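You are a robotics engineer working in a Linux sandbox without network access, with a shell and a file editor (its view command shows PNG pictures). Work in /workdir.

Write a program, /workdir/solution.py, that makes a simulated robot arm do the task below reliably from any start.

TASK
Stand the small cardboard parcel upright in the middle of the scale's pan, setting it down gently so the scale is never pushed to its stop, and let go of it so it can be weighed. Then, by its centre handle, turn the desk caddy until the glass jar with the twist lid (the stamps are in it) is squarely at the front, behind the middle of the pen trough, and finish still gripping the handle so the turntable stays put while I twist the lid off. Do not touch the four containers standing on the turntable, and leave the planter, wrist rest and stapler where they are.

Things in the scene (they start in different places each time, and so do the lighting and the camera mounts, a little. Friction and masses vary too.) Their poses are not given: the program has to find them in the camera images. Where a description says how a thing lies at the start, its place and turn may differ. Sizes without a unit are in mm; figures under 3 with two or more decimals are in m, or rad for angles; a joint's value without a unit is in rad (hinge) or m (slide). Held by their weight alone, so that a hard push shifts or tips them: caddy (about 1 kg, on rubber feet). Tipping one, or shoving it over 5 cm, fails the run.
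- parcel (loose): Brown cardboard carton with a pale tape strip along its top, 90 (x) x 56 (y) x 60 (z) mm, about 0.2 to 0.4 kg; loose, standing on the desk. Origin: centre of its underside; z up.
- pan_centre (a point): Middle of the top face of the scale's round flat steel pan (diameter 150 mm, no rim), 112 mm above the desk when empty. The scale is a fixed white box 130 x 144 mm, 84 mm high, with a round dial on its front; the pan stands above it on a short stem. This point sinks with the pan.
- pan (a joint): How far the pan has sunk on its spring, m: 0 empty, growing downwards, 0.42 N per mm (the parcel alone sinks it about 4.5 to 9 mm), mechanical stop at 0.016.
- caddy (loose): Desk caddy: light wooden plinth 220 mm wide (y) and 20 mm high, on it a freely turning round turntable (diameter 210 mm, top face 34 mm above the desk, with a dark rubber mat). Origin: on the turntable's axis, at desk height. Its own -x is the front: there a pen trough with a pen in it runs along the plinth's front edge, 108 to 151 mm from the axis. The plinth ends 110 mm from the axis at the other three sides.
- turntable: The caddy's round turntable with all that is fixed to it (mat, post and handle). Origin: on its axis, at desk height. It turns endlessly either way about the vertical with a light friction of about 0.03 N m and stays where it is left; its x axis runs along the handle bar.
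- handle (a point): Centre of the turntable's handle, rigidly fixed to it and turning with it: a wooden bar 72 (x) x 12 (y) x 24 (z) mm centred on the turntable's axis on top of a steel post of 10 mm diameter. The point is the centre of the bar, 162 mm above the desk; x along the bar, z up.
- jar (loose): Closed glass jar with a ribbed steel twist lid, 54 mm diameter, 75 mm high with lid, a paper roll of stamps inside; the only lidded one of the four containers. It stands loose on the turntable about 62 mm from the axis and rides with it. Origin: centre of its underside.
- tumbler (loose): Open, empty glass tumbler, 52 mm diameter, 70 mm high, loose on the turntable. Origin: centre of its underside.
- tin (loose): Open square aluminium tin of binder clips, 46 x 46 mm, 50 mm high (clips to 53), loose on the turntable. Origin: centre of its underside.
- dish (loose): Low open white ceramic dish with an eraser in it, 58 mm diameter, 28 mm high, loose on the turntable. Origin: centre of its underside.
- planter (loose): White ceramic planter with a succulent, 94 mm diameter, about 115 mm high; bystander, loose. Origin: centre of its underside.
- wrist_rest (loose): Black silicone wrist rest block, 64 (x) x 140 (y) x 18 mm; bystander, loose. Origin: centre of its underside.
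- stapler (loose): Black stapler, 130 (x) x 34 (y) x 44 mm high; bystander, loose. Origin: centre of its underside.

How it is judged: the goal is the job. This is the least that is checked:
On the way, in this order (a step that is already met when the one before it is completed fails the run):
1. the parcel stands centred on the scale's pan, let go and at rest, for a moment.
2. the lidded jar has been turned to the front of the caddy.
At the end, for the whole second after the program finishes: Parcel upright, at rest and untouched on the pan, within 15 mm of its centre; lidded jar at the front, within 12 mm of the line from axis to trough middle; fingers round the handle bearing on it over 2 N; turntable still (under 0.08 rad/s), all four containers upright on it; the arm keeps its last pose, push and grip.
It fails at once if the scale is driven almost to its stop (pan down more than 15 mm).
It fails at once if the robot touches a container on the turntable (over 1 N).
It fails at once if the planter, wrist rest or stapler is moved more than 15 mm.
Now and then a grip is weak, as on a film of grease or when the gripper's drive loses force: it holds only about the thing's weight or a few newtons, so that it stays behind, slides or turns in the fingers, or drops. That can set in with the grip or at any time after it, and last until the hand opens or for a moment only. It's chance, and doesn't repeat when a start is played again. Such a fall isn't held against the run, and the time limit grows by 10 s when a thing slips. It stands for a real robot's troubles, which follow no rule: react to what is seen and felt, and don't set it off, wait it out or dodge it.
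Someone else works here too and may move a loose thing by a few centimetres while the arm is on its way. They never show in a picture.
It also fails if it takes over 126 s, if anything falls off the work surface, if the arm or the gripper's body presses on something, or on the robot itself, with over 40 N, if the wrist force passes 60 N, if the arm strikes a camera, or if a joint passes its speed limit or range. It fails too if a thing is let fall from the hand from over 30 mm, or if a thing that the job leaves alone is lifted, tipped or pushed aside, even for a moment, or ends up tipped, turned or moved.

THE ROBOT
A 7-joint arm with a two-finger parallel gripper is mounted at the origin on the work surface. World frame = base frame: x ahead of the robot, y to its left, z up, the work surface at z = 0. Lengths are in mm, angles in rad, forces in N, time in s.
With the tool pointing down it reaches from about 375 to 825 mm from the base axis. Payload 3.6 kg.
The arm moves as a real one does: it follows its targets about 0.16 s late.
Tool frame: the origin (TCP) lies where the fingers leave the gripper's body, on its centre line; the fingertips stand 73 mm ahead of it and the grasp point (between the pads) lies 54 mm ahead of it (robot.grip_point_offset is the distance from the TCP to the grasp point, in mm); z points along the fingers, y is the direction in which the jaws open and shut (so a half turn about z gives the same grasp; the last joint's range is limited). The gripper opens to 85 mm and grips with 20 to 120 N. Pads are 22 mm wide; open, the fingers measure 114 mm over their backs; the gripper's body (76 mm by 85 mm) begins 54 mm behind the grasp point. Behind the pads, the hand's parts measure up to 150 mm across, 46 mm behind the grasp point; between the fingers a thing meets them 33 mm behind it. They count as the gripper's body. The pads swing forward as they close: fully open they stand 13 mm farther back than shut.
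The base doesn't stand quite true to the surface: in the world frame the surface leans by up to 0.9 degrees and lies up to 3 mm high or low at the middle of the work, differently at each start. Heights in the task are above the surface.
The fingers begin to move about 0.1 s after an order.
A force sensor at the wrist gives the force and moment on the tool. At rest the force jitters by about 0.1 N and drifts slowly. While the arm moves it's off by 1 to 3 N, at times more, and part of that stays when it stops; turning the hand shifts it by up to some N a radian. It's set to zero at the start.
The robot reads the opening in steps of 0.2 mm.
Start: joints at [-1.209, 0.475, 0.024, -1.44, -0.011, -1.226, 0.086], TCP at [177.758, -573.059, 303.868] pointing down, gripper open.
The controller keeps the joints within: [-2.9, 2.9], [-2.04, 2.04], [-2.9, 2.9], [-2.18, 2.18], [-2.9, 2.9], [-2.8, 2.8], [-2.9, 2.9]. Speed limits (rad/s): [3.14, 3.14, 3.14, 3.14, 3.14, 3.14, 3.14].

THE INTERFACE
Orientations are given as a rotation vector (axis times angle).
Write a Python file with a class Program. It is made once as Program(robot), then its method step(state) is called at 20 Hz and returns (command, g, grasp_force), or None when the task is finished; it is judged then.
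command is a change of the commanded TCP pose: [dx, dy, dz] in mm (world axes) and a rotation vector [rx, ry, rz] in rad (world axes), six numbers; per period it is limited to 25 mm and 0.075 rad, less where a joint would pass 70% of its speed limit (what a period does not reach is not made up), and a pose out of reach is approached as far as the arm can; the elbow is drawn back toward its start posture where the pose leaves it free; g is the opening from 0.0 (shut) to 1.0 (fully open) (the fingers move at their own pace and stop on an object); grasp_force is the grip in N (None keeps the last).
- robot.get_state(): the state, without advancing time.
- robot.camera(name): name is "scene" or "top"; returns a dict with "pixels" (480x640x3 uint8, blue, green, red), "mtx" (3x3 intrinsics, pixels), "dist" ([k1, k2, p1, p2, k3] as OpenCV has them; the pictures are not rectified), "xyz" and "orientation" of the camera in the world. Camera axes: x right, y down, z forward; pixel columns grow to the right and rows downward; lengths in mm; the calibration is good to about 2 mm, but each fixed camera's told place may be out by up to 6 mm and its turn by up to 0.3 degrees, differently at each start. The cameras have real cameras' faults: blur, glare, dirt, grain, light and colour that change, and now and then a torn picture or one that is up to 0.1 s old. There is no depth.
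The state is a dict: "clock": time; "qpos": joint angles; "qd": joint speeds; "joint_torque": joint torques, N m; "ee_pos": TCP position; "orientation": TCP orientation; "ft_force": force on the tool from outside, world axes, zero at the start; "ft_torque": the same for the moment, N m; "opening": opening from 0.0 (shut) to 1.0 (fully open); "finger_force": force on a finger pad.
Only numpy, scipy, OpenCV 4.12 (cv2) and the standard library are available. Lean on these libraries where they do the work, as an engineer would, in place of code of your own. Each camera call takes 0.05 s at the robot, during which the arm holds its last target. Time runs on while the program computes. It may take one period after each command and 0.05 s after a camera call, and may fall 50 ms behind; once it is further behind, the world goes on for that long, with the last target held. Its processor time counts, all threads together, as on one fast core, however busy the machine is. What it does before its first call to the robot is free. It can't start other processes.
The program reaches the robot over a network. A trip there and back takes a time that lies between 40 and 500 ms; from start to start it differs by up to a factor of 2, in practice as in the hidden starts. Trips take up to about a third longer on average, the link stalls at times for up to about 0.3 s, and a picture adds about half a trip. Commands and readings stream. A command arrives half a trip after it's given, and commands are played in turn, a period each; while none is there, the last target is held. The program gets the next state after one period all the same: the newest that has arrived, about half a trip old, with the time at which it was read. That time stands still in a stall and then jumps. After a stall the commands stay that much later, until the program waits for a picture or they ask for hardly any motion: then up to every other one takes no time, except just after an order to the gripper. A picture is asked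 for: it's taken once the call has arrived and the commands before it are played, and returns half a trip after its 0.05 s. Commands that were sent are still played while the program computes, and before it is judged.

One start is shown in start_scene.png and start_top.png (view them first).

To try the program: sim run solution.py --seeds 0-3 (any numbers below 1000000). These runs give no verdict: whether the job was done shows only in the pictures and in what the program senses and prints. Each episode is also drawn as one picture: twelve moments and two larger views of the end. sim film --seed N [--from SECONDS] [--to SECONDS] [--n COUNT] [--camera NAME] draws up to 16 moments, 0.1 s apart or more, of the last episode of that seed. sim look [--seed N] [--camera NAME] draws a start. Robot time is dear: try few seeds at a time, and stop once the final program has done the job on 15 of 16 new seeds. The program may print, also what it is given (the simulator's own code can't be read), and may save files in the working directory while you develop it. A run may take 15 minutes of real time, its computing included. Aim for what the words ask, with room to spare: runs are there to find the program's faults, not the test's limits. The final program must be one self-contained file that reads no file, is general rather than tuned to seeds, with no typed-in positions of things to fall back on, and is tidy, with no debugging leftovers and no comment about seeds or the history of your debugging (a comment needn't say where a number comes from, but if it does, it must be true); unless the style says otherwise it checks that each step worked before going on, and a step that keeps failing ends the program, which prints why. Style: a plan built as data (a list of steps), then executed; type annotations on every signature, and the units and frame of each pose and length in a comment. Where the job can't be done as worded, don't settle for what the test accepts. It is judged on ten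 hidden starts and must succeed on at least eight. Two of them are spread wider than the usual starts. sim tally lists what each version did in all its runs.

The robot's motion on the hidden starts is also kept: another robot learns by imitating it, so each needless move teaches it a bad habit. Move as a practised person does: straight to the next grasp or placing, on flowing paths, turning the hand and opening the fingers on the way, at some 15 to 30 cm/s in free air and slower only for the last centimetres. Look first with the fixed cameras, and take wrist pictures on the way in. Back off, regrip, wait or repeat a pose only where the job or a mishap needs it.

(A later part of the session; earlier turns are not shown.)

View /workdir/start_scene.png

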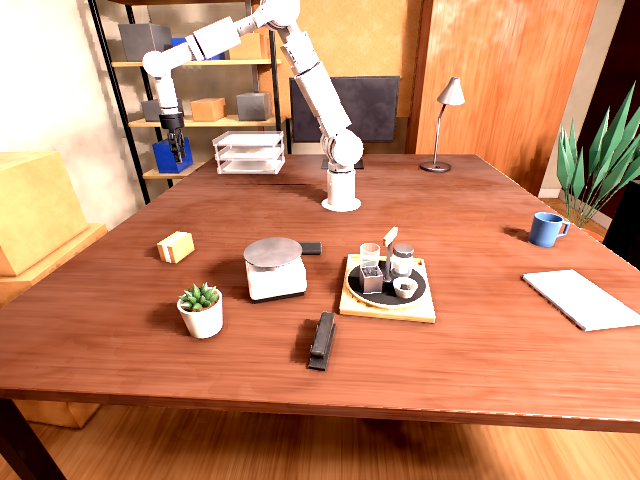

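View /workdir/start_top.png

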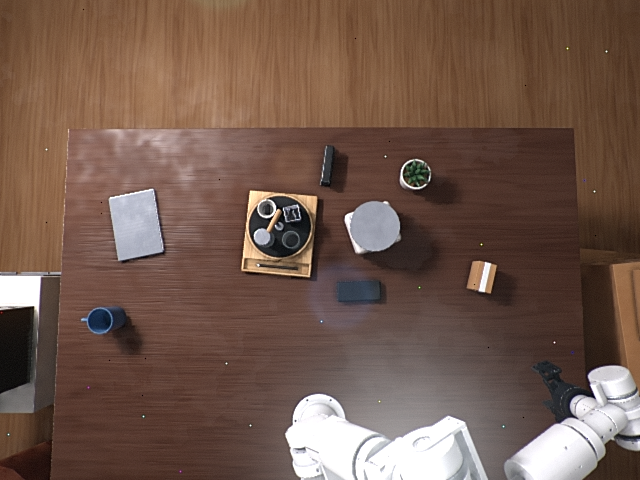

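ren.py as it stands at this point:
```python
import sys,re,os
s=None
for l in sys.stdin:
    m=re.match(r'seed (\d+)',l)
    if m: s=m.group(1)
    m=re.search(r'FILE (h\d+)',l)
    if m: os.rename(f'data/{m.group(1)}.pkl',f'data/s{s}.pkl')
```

```bash
cd /workdir; cat > vis.py <<'E'
from __future__ import annotations

from dataclasses import dataclass, field
from typing import Any, Callable, Generator, Iterable, Optional, Sequence

import cv2
import numpy as np
from scipy.spatial.transform import Rotation

cv2.setNumThreads(1)
Array = np.ndarray
UP = np.array([0.0, 0.0, 1.0])

# ---- Sizes, mm. Heights are above the desk; the rest is in each thing's own frame. ----
PARCEL_SIZE = (90.0, 56.0, 60.0)
TAPE_WIDTH = 18.0
PAN_RADIUS, PAN_HEIGHT = 75.0, 112.0
PLINTH_BACK, PLINTH_FRONT, PLINTH_HALF_WIDTH, PLINTH_HEIGHT = 110.0, -151.0, 110.0, 20.0
MAT_RADIUS, MAT_HEIGHT = 100.0, 34.0
BAR_SIZE, BAR_HEIGHT = (72.0, 12.0, 24.0), 162.0
LID_RADIUS, LID_HEIGHT, JAR_ORBIT = 26.0, 109.0, 62.0
FLANGE_RADIUS, FLANGE_HEIGHT = 82.0, 8.0        # foot of the robot, world frame
COLUMN_RADIUS, COLUMN_HEIGHT = 58.0, 130.0      # column on that foot, world frame


def wrap(angle: float, period: float = 2 * np.pi) -> float:
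    """The angle (rad) brought to within half a period of zero."""
    return float((angle + period / 2) % period - period / 2)


def heading(yaw: float) -> Array:
    """Horizontal unit vector (x, y) at a yaw (rad)."""
    return np.array([np.cos(yaw), np.sin(yaw)])


def unit(vectors: Array) -> Array:
    """Rows scaled to length one; zero rows stay zero."""
    return vectors / (np.linalg.norm(vectors, axis=-1, keepdims=True) + 1e-9)


# ---- Edge models ----
# An outline is an N x 5 x 3 array of short edge pieces in a thing's own frame. Each piece holds its
# middle (mm), its span (mm), a direction towards its brighter side (zero if that is unknown) and
# two normals which must both face a camera for the piece to show.
MIDDLE, SPAN, BRIGHT, FACE_A, FACE_B = range(5)


def edge(start: Sequence[float], end: Sequence[float], bright: Array, face_a: Array, face_b: Array,
         pitch: float = 12.0) -> Array:
    """Outline of a straight edge from start to end (mm), in pieces about `pitch` mm long."""
    span = np.subtract(end, start)
    count = max(1, round(float(np.linalg.norm(span)) / pitch))
    return np.array([[start + span * (i + 0.5) / count, span / count, bright, face_a, face_b]
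                     for i in range(count)], float)


def polygon(radius: float, sides: int) -> Array:
    """Corners (x, y in mm), counter-clockwise, of the polygon whose sides touch a circle."""
    return heading(np.arange(sides) * 2 * np.pi / sides).T * radius / np.cos(np.pi / sides)


def rectangle(x_min: float, x_max: float, half_width: float) -> Array:
    """Corners (x, y in mm), counter-clockwise, of a rectangle centred on the x axis."""
    return np.array([[x_min, -half_width], [x_max, -half_width], [x_max, half_width], [x_min, half_width]])


def face(corners: Array, height: float, contrast: float) -> Array:
    """Outline of a level face; contrast is +1 if it is brighter than its surround, -1 if darker."""
    points = np.c_[corners, np.full(len(corners), height)]
    return np.concatenate([edge(p, q, contrast * unit(np.cross(UP, q - p)), UP, UP)
                           for p, q in zip(points, np.roll(points, -1, 0))])


def prism(corners: Array, bottom: float, top: float, contrast: float, creases: bool = False) -> Array:
    """Outline of an upright prism: its silhouette, and on request the creases inside that."""
    low, high = (np.c_[corners, np.full(len(corners), z)] for z in (bottom, top))
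    sides = unit(np.cross(np.roll(low, -1, 0) - low, UP))
    pieces = []
    for i in range(len(corners)):
        for p, q, a, b in ((high[i - 1], high[i], sides[i - 1], UP), (low[i - 1], low[i], sides[i - 1], -UP),
                           (low[i], high[i], sides[i - 1], sides[i])):
            bright = -contrast * unit(a + b)
            pieces += [edge(p, q, bright, a, -b), edge(p, q, bright, -a, b)]
            if creases:
                pieces.append(edge(p, q, 0 * UP, a, b))
    return np.concatenate(pieces)


def tape() -> Array:
    """Outline of the pale strip that runs along the parcel's top and down both ends."""
    x, z = PARCEL_SIZE[0] / 2, PARCEL_SIZE[2]
    pieces = []
    for y in (-TAPE_WIDTH / 2, TAPE_WIDTH / 2):
        bright = np.array([0.0, -np.sign(y), 0.0])
        pieces.append(edge((-x, y, z), (x, y, z), bright, UP, UP))
        for end in (np.array([-1.0, 0.0, 0.0]), np.array([1.0, 0.0, 0.0])):
            pieces.append(edge((end[0] * x, y, 0.0), (end[0] * x, y, z), bright, end, end))
    return np.concatenate(pieces)


def robot_foot() -> Array:
    """Outline of those parts of the robot's base that the arm leaves in view (world frame)."""
    flange = prism(polygon(FLANGE_RADIUS, 48), 0.0, FLANGE_HEIGHT, 1)
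    column = prism(polygon(COLUMN_RADIUS, 48), 40.0, COLUMN_HEIGHT, 1)
    return np.concatenate([flange[(flange[:, MIDDLE, 0] > -20) & (flange[:, SPAN, 2] == 0)],
                           column[column[:, SPAN, 2] != 0]])


PARCEL_CORNERS = rectangle(-PARCEL_SIZE[0] / 2, PARCEL_SIZE[0] / 2, PARCEL_SIZE[1] / 2)
TAPE = tape()
PARCEL = np.concatenate([prism(PARCEL_CORNERS, 0.0, PARCEL_SIZE[2], 0, creases=True), TAPE])
PARCEL_TOP = np.concatenate([face(PARCEL_CORNERS, PARCEL_SIZE[2], 1), TAPE[TAPE[:, SPAN, 2] == 0]])
PAN = face(polygon(PAN_RADIUS, 40), PAN_HEIGHT, 0)
MAT = face(polygon(MAT_RADIUS, 48), MAT_HEIGHT, -1)
CADDY = np.concatenate([MAT, prism(rectangle(PLINTH_FRONT, PLINTH_BACK, PLINTH_HALF_WIDTH), 3.0, PLINTH_HEIGHT, 1)])
BAR = prism(rectangle(-BAR_SIZE[0] / 2, BAR_SIZE[0] / 2, BAR_SIZE[1] / 2),
            BAR_HEIGHT - BAR_SIZE[2] / 2, BAR_HEIGHT + BAR_SIZE[2] / 2, 1)
LID = face(polygon(LID_RADIUS, 16), LID_HEIGHT, 0)
FOOT = robot_foot()


# ---- Pictures ----
class View:
    """One picture, with its camera's pose (world frame, mm) corrected by `error`."""

    def __init__(self, name: str, shot: dict[str, Any], error: Array) -> None:
        self.name = name
        self.image = cv2.GaussianBlur(shot["pixels"].astype(np.float32), (0, 0), 0.6)
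        self.mtx, self.dist = np.asarray(shot["mtx"], float), np.asarray(shot["dist"], float)
        self.told_place = np.asarray(shot["xyz"], float)
        self.told_axes = cv2.Rodrigues(np.asarray(shot["orientation"], float))[0]
        self.error = error  # shift (mm) and rotation vector (rad), world axes; shared with the Scene

    @property
    def place(self) -> Array:
        return self.told_place + self.error[:3]

    @property
    def axes(self) -> Array:
        return cv2.Rodrigues(self.error[3:])[0] @ self.told_axes

    def project(self, points: Array) -> tuple[Array, Array]:
        """Pixels of world points (mm), and their derivatives by those points (N x 2 x 3, px/mm)."""
        axes = self.axes
        pixels, jacobian = cv2.projectPoints((points - self.place) @ axes, np.zeros(3), np.zeros(3),
                                             self.mtx, self.dist)
        return pixels.reshape(-1, 2), jacobian[:, 3:6].reshape(-1, 2, 3) @ axes.T

    def showing(self, outline: Array) -> Array:
        """The pieces of a world-frame outline that are turned towards the camera."""
        sight = self.place - outline[:, MIDDLE]
        return outline[(np.einsum("nfk,nk->nf", outline[:, FACE_A:], sight) > 0).all(1)]

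    def plan(self, corner: Array, cells: Array, cell: float) -> Array:
        """The picture redrawn on the level plane through `corner` (world, mm).

        Rows run along world x and columns along world y, `cell` mm apart.
        """
        to_camera = self.axes.T @ np.column_stack([[0, cell, 0], [cell, 0, 0], corner - self.place])
        maps = cv2.initUndistortRectifyMap(self.mtx, self.dist, np.linalg.inv(to_camera), np.eye(3),
                                           (int(cells[1]), int(cells[0])), cv2.CV_32FC1)
        return cv2.remap(self.image, *maps, cv2.INTER_LINEAR, borderMode=cv2.BORDER_REPLICATE)

    def edges(self, outline: Array, reach: float) -> tuple[Array, Array, Array, Array]:
        """Look up to `reach` px to both sides of each piece of a world-frame outline for its edge.

        Returns the pieces' middles (world, mm), how each moves across its edge (px per world mm),
        how far off the edge is (px) and how clearly it shows (0 to 1).
        """
        outline = self.showing(outline)
        pixels, derivative = self.project(outline[:, MIDDLE])
        span = np.einsum("nij,nj->ni", derivative, outline[:, SPAN])
        normal = unit(span[:, ::-1] * [1, -1])
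        gain = np.einsum("ni,nij->nj", normal, derivative)
        across = np.arange(-reach - 1, reach + 1.25, 0.5)
        along = np.linspace(-0.5, 0.5, 5)
        grid = (pixels[:, None, None] + across[:, None, None] * normal[:, None, None]
                + along[:, None] * span[:, None, None]).astype(np.float32)
        samples = cv2.remap(self.image, grid.reshape(len(outline), -1, 2), None, cv2.INTER_LINEAR,
                            borderMode=cv2.BORDER_REPLICATE)
        profile = samples.reshape(len(outline), len(across), len(along), 3).mean(2)
        rise = profile[:, 2:] - profile[:, :-2]
        strength = np.linalg.norm(rise, axis=2)
        polarity = np.sign(np.einsum("nj,nj->n", gain, outline[:, BRIGHT]))
        strength[rise.sum(2) * polarity[:, None] < 0] = 0
        before, here, after = strength[:, :-2], strength[:, 1:-1], strength[:, 2:]
        peaks = here * ((here >= before) & (here > after))
        best = np.argmax(peaks * np.exp(-0.7 * (across[2:-2] / reach) ** 2), axis=1)
        before, here, after, peak = (a[np.arange(len(best)), best] for a in (before, here, after, peaks))
        offset = across[2:-2][best] + np.clip(0.25 * (after - before) / (2 * here - before - after + 1e-6), -0.3, 0.3)
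        clarity = peak ** 2 / (peak ** 2 + 15.0 ** 2) * np.minimum(np.linalg.norm(span, axis=1) / 3.0, 1.0)
        return outline[:, MIDDLE], gain, offset, clarity


def edge_field(plan: Array) -> Array:
    """Four channels that hardly depend on the light: edge direction (doubled angle) and rising side."""
    plan = cv2.GaussianBlur(plan, (0, 0), 0.7)
    dx, dy = cv2.Sobel(plan, -1, 0, 1), cv2.Sobel(plan, -1, 1, 0)
    total = np.ones((1, 3), np.float32)
    xx, yy, xy = (cv2.transform(a, total) for a in (dx * dx, dy * dy, dx * dy))
    energy = xx + yy
    level = energy + 0.6 * cv2.blur(energy, (11, 11)) + 2 * np.median(energy[::3, ::3]) + 400
    root = np.sqrt(3 * level)
    return cv2.merge([(xx - yy) / level, 2 * xy / level,
                      cv2.transform(dx, total) / root, cv2.transform(dy, total) / root])


@dataclass
class Scores:
    """How well a model matches on a grid of poses (world frame)."""
    value: Array   # [yaw, x, y]
    yaws: Array    # rad
    places: Array  # [x, y, 2], mm

    def distance(self, point: Array) -> Array:
        """Distance (mm) of each grid place from a world point (x, y)."""
        return np.linalg.norm(self.places - point[:2], axis=2)

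    def best(self, allowed: Array | bool = True) -> tuple[Array, float]:
        """The best allowed pose (x, y in mm, yaw in rad) and its score."""
        value = np.where(allowed, self.value, -np.inf)
        k, i, j = np.unravel_index(np.argmax(value), value.shape)
        return np.r_[self.places[i, j], self.yaws[k]], float(value[k, i, j])


# ---- What is known about the desk ----
# Slots of the estimate. Poses are (x, y, yaw) in mm and rad, world frame; the bar shares the caddy's
# place. A camera's error is a shift (mm) and a rotation vector (rad). The desk is its height (mm) at
# DESK_MIDDLE and its slopes along x and y.
SLOTS = {"top": slice(0, 6), "scene": slice(6, 12), "desk": slice(12, 15)}
POSES = {"pan": [15, 16, 17], "caddy": [18, 19, 20], "bar": [18, 19, 21], "parcel": [22, 23, 24],
         "lid": [25, 26, 27]}
OUTLINES = {"foot": FOOT, "pan": PAN, "caddy": CADDY, "bar": BAR, "parcel": PARCEL, "lid": LID}
SETUP_SPREAD = np.array(2 * [3.0, 3.0, 3.0, 0.0025, 0.0025, 0.0025] + [1.8, 0.007, 0.007])
EDGE_SPREAD = 0.8                       # px
DESK_MIDDLE = np.array([600.0, 0.0])    # world x, y in mm: middle of the arm's working range
DESK_REACH = np.array([340.0, 680.0])   # mm to either side of that in which things are sought


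class Scene:
    """Poses of the things, the desk's plane and the cameras' errors, fitted to edges in the pictures."""

    def __init__(self) -> None:
        self.estimate = np.zeros(28)
        self.parcel_lift = 0.0  # mm of the parcel's underside above the desk

    def view(self, name: str, shot: dict[str, Any]) -> View:
        return View(name, shot, self.estimate[SLOTS[name]])

    def pose(self, thing: str) -> Array:
        """A thing's x, y (mm) and yaw (rad), world frame."""
        return self.estimate[POSES[thing]]

    def set_pose(self, thing: str, pose: Array) -> None:
        self.estimate[POSES[thing]] = pose

    def point(self, place: Array, height: float) -> Array:
        """World point (mm) that lies `height` mm above the desk, square to it, over place (x, y)."""
        level, *slope = self.estimate[SLOTS["desk"]]
        return np.r_[place[:2] - height * np.array(slope), level + (place[:2] - DESK_MIDDLE) @ slope + height]

    def placed(self, outline: Array, pose: Array, lift: float = 0.0) -> Array:
        """An outline in the world frame, for a thing standing at a pose, `lift` mm above the desk."""
        _, slope_x, slope_y = self.estimate[SLOTS["desk"]]
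        axes = cv2.Rodrigues(np.array([slope_y, -slope_x, 0.0]))[0] @ cv2.Rodrigues(UP * pose[2])[0]
        outline = (outline.reshape(-1, 3) @ axes.T).reshape(outline.shape)
        outline[:, MIDDLE] += self.point(pose, lift)
        return outline

    def outline(self, thing: str) -> Array:
        """A thing's outline in the world frame."""
        if thing == "foot":
            return FOOT
        return self.placed(OUTLINES[thing], self.pose(thing), self.parcel_lift if thing == "parcel" else 0.0)

    def search(self, views: Sequence[View], outline: Array, centre: Array, reach: Array | float,
               yaws: Array, cell: float, lift: float = 0.0) -> Scores:
        """Match an outline at every place within `reach` mm of `centre` (world x, y) and every yaw."""
        steps = np.ceil(np.broadcast_to(reach, 2) / cell).astype(int)
        origin = self.point(centre, outline[:, MIDDLE, 2].max() + lift)
        value = np.zeros((len(yaws), *(2 * steps + 1)), np.float32)
        for view in views:
            shapes = []
            for yaw in yaws:
                pieces = view.showing(self.placed(outline, np.r_[centre[:2], yaw], lift))
                ends = pieces[:, None, MIDDLE] + np.array([[-0.5], [0.5]]) * pieces[:, None, SPAN]
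                sight = np.concatenate([ends, ends[:, :1] + pieces[:, None, BRIGHT]], 1) - view.place
                shapes.append((sight * (origin[2] - view.place[2]) / sight[..., 2:] + view.place - origin)[..., :2] / cell)
            half = np.ceil(np.abs(np.concatenate(shapes)).max((0, 1))).astype(int) + 1
            fields = edge_field(view.plan(origin - np.r_[(steps + half) * cell, 0], 2 * (steps + half) + 1, cell))
            for k, shape in enumerate(shapes):
                span = shape[:, 1] - shape[:, 0]
                length = np.linalg.norm(span, axis=1)
                nx, ny = unit(span[:, ::-1] * [1, -1]).T
                side = np.sign(np.round(nx * (shape[:, 2, 0] - shape[:, 0, 0]) + ny * (shape[:, 2, 1] - shape[:, 0, 1]), 6))
                wanted = np.c_[nx * nx - ny * ny, 2 * nx * ny, side * nx, side * ny]
                wanted *= (length / (1 + np.abs(side)) / length.sum() / 3)[:, None]
                template = np.zeros((*(2 * half + 1), 4), np.float32)
                for share in (1 / 6, 1 / 2, 5 / 6):
                    np.add.at(template, tuple(np.round(shape[:, 0] + share * span + half).astype(int).T), wanted)
                value[k] += cv2.matchTemplate(fields, template, cv2.TM_CCORR) / len(views)
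        offsets = np.stack(np.meshgrid(*(np.arange(-n, n + 1) * cell for n in steps), indexing="ij"), -1)
        return Scores(value, np.asarray(yaws), centre[:2] + offsets)

    def fit(self, views: Sequence[View], things: Sequence[str], reaches: Sequence[float],
            calibrate: bool = False) -> None:
        """Pull the things' outlines onto the edges, one robust Gauss-Newton round per reach (px).

        With `calibrate` the cameras' errors and the desk's plane are fitted as well.
        """
        setup = len(SETUP_SPREAD)
        stiffness = np.full(len(self.estimate), 1e-3)
        stiffness[:setup] = SETUP_SPREAD ** -2.0 if calibrate else 1e15
        for reach in reaches:
            rows, offsets, weights = [], [], []
            for thing in things:
                outline = self.outline(thing)
                for view in views:
                    points, gain, offset, clarity = view.edges(outline, reach)
                    row = np.zeros((len(points), len(self.estimate)))
                    row[:, SLOTS[view.name]] = -np.c_[gain, np.cross(points - view.place, gain)]
                    if thing != "foot":
                        arm = points[:, :2] - self.pose(thing)[:2]
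                        row[:, POSES[thing]] = np.c_[gain[:, :2], arm[:, 0] * gain[:, 1] - arm[:, 1] * gain[:, 0]]
                        row[:, SLOTS["desk"]] = np.c_[gain[:, 2], gain[:, 2:] * (points[:, :2] - DESK_MIDDLE)
                                                      - gain[:, :2] * points[:, 2:]]
                    rows.append(row), offsets.append(offset), weights.append(clarity / EDGE_SPREAD ** 2)
            row, offset, weight = np.concatenate(rows), np.concatenate(offsets), np.concatenate(weights)
            pull = np.zeros(len(self.estimate))
            if calibrate:
                pull[:setup] = -stiffness[:setup] * self.estimate[:setup]
            change = np.zeros(len(self.estimate))
            for tolerance in np.geomspace(reach / 2, 0.6, 5):
                trust = weight / (1 + ((offset - row @ change) / tolerance) ** 2)
                change = np.linalg.solve(row.T * trust @ row + np.diag(stiffness), row.T * trust @ offset + pull)
            self.estimate += change

    def support(self, views: Sequence[View], thing: str) -> float:
        """Share (0 to 1) of a thing's outline that lies on a clear edge, in the view that has most."""
        outline = self.outline(thing)
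        found = [view.edges(outline, 2.5)[2:] for view in views]
        return max(float(np.mean(clarity * (np.abs(offset) < 1.0))) for offset, clarity in found)

    def find_caddy(self, views: Sequence[View]) -> float:
        """Seek the round mat all over the desk, then the plinth's turn about it."""
        mat, _ = self.search(views, MAT, DESK_MIDDLE, DESK_REACH, np.zeros(1), 4.0).best()
        pose, score = self.search(views, CADDY, mat, 8.0, np.radians(np.arange(-180, 180, 5)), 4.0).best()
        self.set_pose("caddy", pose)
        return score

    def find_pan(self, views: Sequence[View]) -> float:
        scores = self.search(views, PAN, DESK_MIDDLE, DESK_REACH, np.zeros(1), 4.0)
        pose, score = scores.best(scores.distance(self.pose("caddy")) > PLINTH_HALF_WIDTH + 50)
        self.set_pose("pan", pose)
        return score

    def find_bar(self, views: Sequence[View]) -> float:
        axis = self.pose("caddy")
        pose, score = self.search(views, BAR, axis, 2.0, np.radians(np.arange(0, 180, 4)), 2.0).best()
        self.set_pose("bar", np.r_[axis[:2], pose[2]])
        return score

    def find_lid(self, views: Sequence[View]) -> tuple[float, float]:
        """Seek a disc at the lid's height that, from above, is bright right through.

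        Returns its score and its lead over the best other place on the turntable.
        """
        axis, cell = self.pose("caddy"), 2.0
        scores = self.search(views, LID, axis, 110.0, np.zeros(1), cell)
        radius = scores.distance(axis)
        top = next(view for view in views if view.name == "top")
        grey = top.plan(self.point(axis, LID_HEIGHT) - [110.0, 110.0, 0.0], np.array(radius.shape), cell).mean(2)
        solid = cv2.erode(cv2.GaussianBlur(grey, (0, 0), 1.5), cv2.getStructuringElement(cv2.MORPH_ELLIPSE, (17, 17)))
        dark, light = np.percentile(grey[radius < 90], [15, 97])
        scores.value += 0.6 * (solid - dark) / (light - dark + 1.0)
        ring = np.abs(radius - JAR_ORBIT) < 14
        pose, score = scores.best(ring)
        self.set_pose("lid", pose)
        return score, score - scores.best(ring & (scores.distance(pose) > 45))[1]

    def find_parcel(self, views: Sequence[View]) -> float:
        """Seek the parcel's top all over the desk, then match the whole box at the likeliest places."""
        scores = self.search(views, PARCEL_TOP, DESK_MIDDLE, DESK_REACH, np.radians(np.arange(0, 180, 15)), 5.0)
        free = (scores.distance(self.pose("caddy")) > PLINTH_HALF_WIDTH + 25) & (scores.distance(self.pose("pan")) > 85)
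        matches = []
        for _ in range(3):
            pose, coarse = scores.best(free)
            free &= scores.distance(pose) > 50
            pose, fine = self.search(views, PARCEL, pose, 9.0, pose[2] + np.radians(np.arange(-15, 16, 5)), 3.0).best()
            matches.append(((coarse + fine) / 2, pose))
        self.dbg = [round(m[0], 2) for m in matches]
        score, pose = max(matches, key=lambda match: match[0])
        self.set_pose("parcel", pose)
        return score
E
cat > tv.py <<'E'
import pickle,sys,time,glob
from vis import *
np.set_printoptions(precision=2,suppress=True,linewidth=200)
def survey(d,i):
    sc=Scene(); V=[sc.view(n,d[n][i]) for n in ('top','scene')]
    sc.fit(V,['foot'],[4,3],True)
    a=sc.find_caddy(V); b=sc.find_pan(V)
    sc.fit(V,['foot','caddy','pan'],[4,3,2],True)
    c=sc.find_bar(V); l=sc.find_lid(V); p=sc.find_parcel(V)
    sc.fit(V,['foot','caddy','pan','bar','parcel'],[2.5,2,2],True)
    sc.fit(V,['lid'],[2,2])
    return sc,V,(a,b,c,*l,p)
def draw(sc,v,P,w=60,k=4,things=OUTLINES):
    x,y=v.project(np.array([P]))[0][0].round().astype(int)
    im=cv2.copyMakeBorder(v.image.clip(0,255).astype(np.uint8),w,w,w,w,0)
    im=cv2.resize(im[y:y+2*w,x:x+2*w],None,fx=k,fy=k,interpolation=cv2.INTER_CUBIC)
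    for t in things:
        for q in v.project(v.showing(sc.outline(t))[:,0])[0]:
            cv2.circle(im,tuple(((q-[x-w,y-w]+.5)*k).astype(int).tolist()),1,(0,255,0) if t!='lid' else (255,0,255),-1)
    return im
if __name__=='__main__':
  rows=[];res={}
  for s in range(24):
    d=pickle.load(open(f'data/s{s}.pkl','rb'))
    t=time.process_time(); sc,V,q=survey(d,0); t=time.process_time()-t
    s2,_,_=survey(d,1)
    print(s,'%.2fs'%t,np.array(q),sc.dbg,'sup',np.array([sc.support(V,k) for k in OUTLINES]))
    print('    cam',sc.estimate[:3],sc.estimate[3:6]*57.3,sc.estimate[6:9],sc.estimate[9:12]*57.3,'desk',sc.estimate[12:15]*[1,57.3,57.3])
    df=(s2.estimate-sc.estimate); df[[20,21,24]]*=57.3
    print('    diff',df[[12,15,16,18,19,20,21,22,23,24,25,26]])
    r=[draw(sc,v,sc.point(sc.pose('caddy'),60),53,3) for v in V]
    r+=[np.vstack([np.hstack([draw(sc,v,sc.point(sc.pose(t),z),w,k)[:159,:159] for v in V]) for t,z,w,k in (('parcel',30,27,3),('pan',90,40,2))])]
    rows.append(np.hstack(r))
  for k in range(2): cv2.imwrite(f'pics/o{k}.png',np.vstack([np.hstack(rows[i:i+2]) for i in range(12*k,12*k+12,2)]))
E
OMP_NUM_THREADS=1 python3 tv.py
```

View /workdir/pics/o0.png

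```text
0 0.81s [0.63 0.57 0.49 0.82 0.37 0.46] [0.46, 0.19, 0.17] sup [0.64 0.82 0.83 0.72 0.61 0.72]
    cam [-2.28 -2.36 -0.52] [-0.09  0.13  0.08] [ 2.34 -0.85 -4.42] [-0.1  -0.28  0.02] desk [-0.3   0.23  0.48]
    diff [ 0.15 -0.26  0.07 -0.18 -0.02 -0.01  0.26 -0.12  0.14 -0.12 -1.62  0.57]
1 0.87s [0.59 0.49 0.61 1.   0.65 0.53] [0.53, 0.17, 0.23] sup [0.67 0.77 0.96 0.72 0.82 0.74]
    cam [ 1.57 -4.98  0.97] [-0.18 -0.05  0.04] [-0.75  0.76  3.51] [-0.04 -0.09  0.01] desk [-3.97 -0.33 -0.03]
    diff [-0.05 -0.    0.24  0.    0.01  0.01  0.01  0.02  0.02  0.02 -0.44  0.83]
2 0.83s [0.58 0.6  0.51 0.89 0.58 0.5 ] [0.5, 0.18, 0.18] sup [0.66 0.84 0.95 0.7  0.71 0.34]
    cam [-3.58 -1.69 -0.47] [-0.01  0.16  0.09] [ 5.73 -1.64  3.47] [-0.19  0.01  0.04] desk [-1.72  0.35  0.64]
    diff [-0.2   0.   -0.07 -0.13  0.11 -0.01  0.03 -0.09 -0.04 -0.01 15.17 -6.41]
3 1.00s [0.55 0.63 0.53 1.01 0.66 0.49] [0.49, 0.21, 0.17] sup [0.64 0.88 0.94 0.82 0.73 0.71]
    cam [-1.02  0.7   0.91] [ 0.09 -0.    0.07] [ 3.31 -0.55  2.44] [-0.1   0.08 -0.05] desk [-2.08  0.64  0.22]
    diff [-0.22 -0.74  0.65 -0.25 -0.08 -0.02  0.13 -0.38 -0.38 -0.04 -0.85 -1.69]
4 0.83s [0.54 0.65 0.48 0.95 0.53 0.59] [0.59, 0.23, 0.2] sup [0.58 0.88 0.89 0.61 0.7  0.92]
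    cam [ 0.56 -1.82  3.3 ] [-0.01 -0.11  0.19] [ 3.08 -1.18 -3.55] [-0.08 -0.25 -0.08] desk [-2.19 -0.03 -0.19]
    diff [-0.52  0.26 -0.13  0.24  0.12 -0.03  0.17  0.1  -0.1   0.09 -0.29 -0.48]
5 0.86s [0.69 0.5  0.54 0.93 0.44 0.46] [0.46, 0.2, 0.18] sup [0.61 0.84 0.91 0.77 0.83 0.61]
    cam [-1.07 -1.17  0.87] [-0.05  0.05  0.16] [-1.15  0.16 -0.33] [-0.08 -0.08 -0.14] desk [-2.24  0.18  0.55]
    diff [-0.01 -0.44  0.02 -0.18 -0.07  0.   -0.09 -0.13 -0.11 -0.03 -0.42  0.07]
6 0.84s [0.6  0.66 0.35 0.96 0.56 0.56] [0.56, 0.17, 0.16] sup [0.65 0.85 0.87 0.83 0.69 0.59]
    cam [ 0.72  0.58 -1.25] [ 0.1  -0.06 -0.02] [ 0.    0.94 -0.15] [-0.06 -0.14 -0.05] desk [-1.79 -0.17  0.08]
    diff [-0.04 -0.3  -0.5  -0.38 -0.46  0.05  0.12 -0.18 -0.56  0.1  -1.52 -2.63]
7 0.88s [0.63 0.54 0.55 0.96 0.53 0.58] [0.58, 0.2, 0.19] sup [0.58 0.82 0.91 0.56 0.75 0.42]
    cam [-0.91  0.35  0.34] [ 0.05 -0.   -0.03] [ 3.14 -0.93 -1.59] [-0.11 -0.14  0.08] desk [-1.91  0.5   0.51]
    diff [-0.29  0.1   0.06  0.    0.13 -0.01  0.01  0.13 -0.03  0.05 -1.6   1.51]
8 0.90s [0.56 0.65 0.37 1.03 0.73 0.49] [0.49, 0.17, 0.17] sup [0.61 0.8  0.96 0.6  0.69 0.37]
    cam [-0.38 -0.2   0.39] [-0.   -0.02  0.04] [ 0.49 -1.1   2.86] [0.   0.06 0.03] desk [-1.71 -0.17 -0.12]
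    diff [-0.25  0.3  -0.2   0.3   0.38 -0.04 -1.24  0.43 -0.07  0.04 -0.93 -6.91]
9 0.82s [0.6  0.57 0.46 1.07 0.6  0.48] [0.48, 0.17, 0.17] sup [0.63 0.85 0.77 0.67 0.81 0.83]
    cam [-4.38 -1.41 -1.99] [-0.07  0.23  0.09] [ 1.72 -1.75  2.17] [-0.03 -0.13  0.04] desk [-2.82 -0.06 -0.13]
    diff [-0.1   0.06 -0.11  0.01 -0.04 -0.    0.1  -0.1   0.01 -0.09  0.13 -1.12]
10 0.82s [0.64 0.52 0.53 1.17 0.7  0.56] [0.56, 0.17, 0.17] sup [0.62 0.88 0.88 0.66 0.78 0.86]
    cam [-0.47 -1.06  0.2 ] [-0.02  0.02  0.15] [-0.68 -3.33  0.34] [-0.11 -0.11  0.05] desk [-2.69  0.04  0.09]
    diff [ 0.45 -0.17  0.01 -0.06 -0.18  0.03 -0.23 -0.17 -0.04 -0.06  0.03  0.15]
11 0.84s [0.48 0.5  0.58 1.1  0.52 0.45] [0.45, 0.25, 0.2] sup [0.56 0.91 0.79 0.65 0.68 0.53]
    cam [ 1.5  -0.34  0.2 ] [ 0.03 -0.08  0.03] [1.96 1.91 1.06] [ 0.02 -0.08 -0.12] desk [-3.21  0.77 -0.31]
    diff [ 0.42  0.19  0.08  0.21  0.02 -0.04  1.6   1.02  0.82 -0.21  2.    1.49]
12 0.84s [0.63 0.59 0.59 1.02 0.6  0.46] [0.46, 0.24, 0.19] sup [0.66 0.68 0.89 0.71 0.74 0.25]
    cam [-1.8  -2.98  1.48] [-0.11  0.09  0.07] [-0.12 -1.61  2.41] [0.   0.22 0.07] desk [-0.06  0.56 -0.51]
    diff [-0.52 -0.16 -0.44 -0.02  0.39 -0.01  0.14  0.28 -0.12  0.11  2.86  4.02]
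13 0.90s [0.66 0.69 0.57 1.07 0.71 0.54] [0.54, 0.19, 0.18] sup [0.63 0.87 0.93 0.64 0.76 0.82]
    cam [-3.13 -2.08 -0.43] [-0.07  0.05  0.03] [ 5.94 -0.65  1.56] [-0.05 -0.05  0.06] desk [-2.09  0.12  0.08]
    diff [-0.22  0.18  0.08  0.09  0.23  0.01  2.04  0.07  0.12  0.21  0.05  0.4 ]
14 0.82s [0.67 0.65 0.43 1.26 0.86 0.59] [0.59, 0.16, 0.14] sup [0.64 0.87 0.94 0.7  0.74 0.63]
    cam [ 0.25 -2.96  0.71] [-0.04 -0.07  0.02] [4.44 0.04 1.47] [-0.06  0.04  0.04] desk [-1.56  0.63 -0.28]
    diff [-0.48  0.15  0.34  0.    0.34 -0.05 -0.2   0.08  0.05  0.08  1.01  2.32]
15 0.81s [0.7  0.53 0.51 1.23 0.7  0.56] [0.56, 0.17, 0.18] sup [0.63 0.89 0.98 0.41 0.81 0.99]
    cam [-0.11 -2.44  0.02] [-0.06  0.01  0.01] [ 3.54 -0.13  4.17] [-0.12 -0.01  0.04] desk [-3.39  0.4   0.5 ]
    diff [-0.12  0.41  0.09  0.41  0.07  0.    0.02  0.32 -0.1   0.13  0.64  0.18]
16 0.82s [0.62 0.57 0.47 1.03 0.68 0.56] [0.56, 0.18, 0.17] sup [0.58 0.64 0.94 0.5  0.88 0.66]
    cam [ 0.56  0.89 -0.25] [ 0.13 -0.05  0.08] [ 2.35 -3.08  3.56] [-0.12 -0.02  0.07] desk [-3.05  0.06 -0.33]
    diff [ 0.44  0.43  0.26  0.09 -0.06 -0.01 -0.44  0.22 -0.04 -0.07  1.68  0.5 ]
17 0.81s [0.63 0.55 0.38 0.84 0.3  0.51] [0.51, 0.22, 0.18] sup [0.63 0.82 0.91 0.47 0.77 0.66]
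    cam [ 2.14 -3.36  0.55] [-0.14 -0.16  0.09] [-0.47  0.44 -0.14] [-0.07  0.01 -0.05] desk [-2.    0.43  0.48]
    diff [-0.17 -0.24 -0.02 -0.11  0.13  0.    0.08 -0.   -0.   -0.07  0.89 -0.58]
18 0.81s [0.62 0.62 0.48 1.15 0.69 0.47] [0.47, 0.19, 0.17] sup [0.65 0.83 0.76 0.72 0.69 0.92]
    cam [-2.63 -1.49  0.41] [-0.11  0.13  0.1 ] [-0.17 -3.45  1.48] [-0.03  0.16  0.12] desk [-0.63  0.86  0.06]
    diff [-0.15  0.05  0.01  0.15  0.28 -0.    0.18  0.12  0.1  -0.01  0.13 -0.46]
19 0.82s [0.57 0.65 0.45 1.08 0.79 0.49] [0.49, 0.19, 0.18] sup [0.63 0.89 0.95 0.6  0.79 0.68]
    cam [-2.67 -3.22  4.51] [-0.07  0.1   0.05] [ 4.53  0.07 -1.67] [-0.09 -0.08  0.01] desk [-1.84  0.73  0.28]
    diff [-0.02  0.17 -0.21 -0.02 -0.02  0.01  0.05 -0.03  0.09  0.1   1.28 -2.88]
20 0.81s [0.57 0.67 0.51 1.14 0.76 0.57] [0.57, 0.18, 0.17] sup [0.63 0.83 0.93 0.53 0.74 0.93]
    cam [-0.38  0.69 -1.41] [ 0.12 -0.04 -0.02] [ 3.56 -0.16  1.14] [0.   0.03 0.02] desk [-1.    0.52 -0.75]
    diff [-0.18 -0.67 -0.04 -0.44  0.08 -0.03 -0.15 -0.42 -0.22  0.01 -0.65  0.15]
21 0.82s [0.59 0.64 0.38 1.11 0.7  0.55] [0.55, 0.15, 0.19] sup [0.55 0.76 0.9  0.58 0.77 0.72]
    cam [-2.76 -3.8  -1.12] [-0.16  0.1   0.13] [ 4.11 -0.33 -0.36] [-0.   -0.22 -0.03] desk [-2.09 -0.09 -0.31]
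    diff [-0.07  0.07  0.12 -0.02  0.21 -0.01  0.12  0.08  0.2  -0.02  0.28 -0.17]
22 0.82s [0.53 0.53 0.35 0.96 0.65 0.54] [0.54, 0.19, 0.16] sup [0.61 0.88 0.88 0.69 0.73 0.46]
    cam [ 0.75  0.3  -2.01] [ 0.03 -0.05  0.1 ] [ 5.41 -3.03  2.4 ] [-0.06 -0.21  0.06] desk [-4.07  0.27 -0.19]
    diff [-0.   -0.99 -0.19 -0.72 -0.26  0.01 -0.77 -0.34 -0.03 -0.08 -5.96 -6.94]
23 0.81s [0.61 0.67 0.35 1.31 0.91 0.56] [0.56, 0.17, 0.19] sup [0.63 0.88 0.94 0.5  0.78 0.99]
    cam [-0.88  0.42  0.17] [ 0.04 -0.01  0.16] [ 6.01 -3.85  0.09] [-0.05 -0.11  0.04] desk [-2.09  0.59 -0.46]
    diff [ 0.35 -0.35 -0.19 -0.21 -0.16  0.05  0.27 -0.07 -0.06  0.01 -0.18 -0.22]
```

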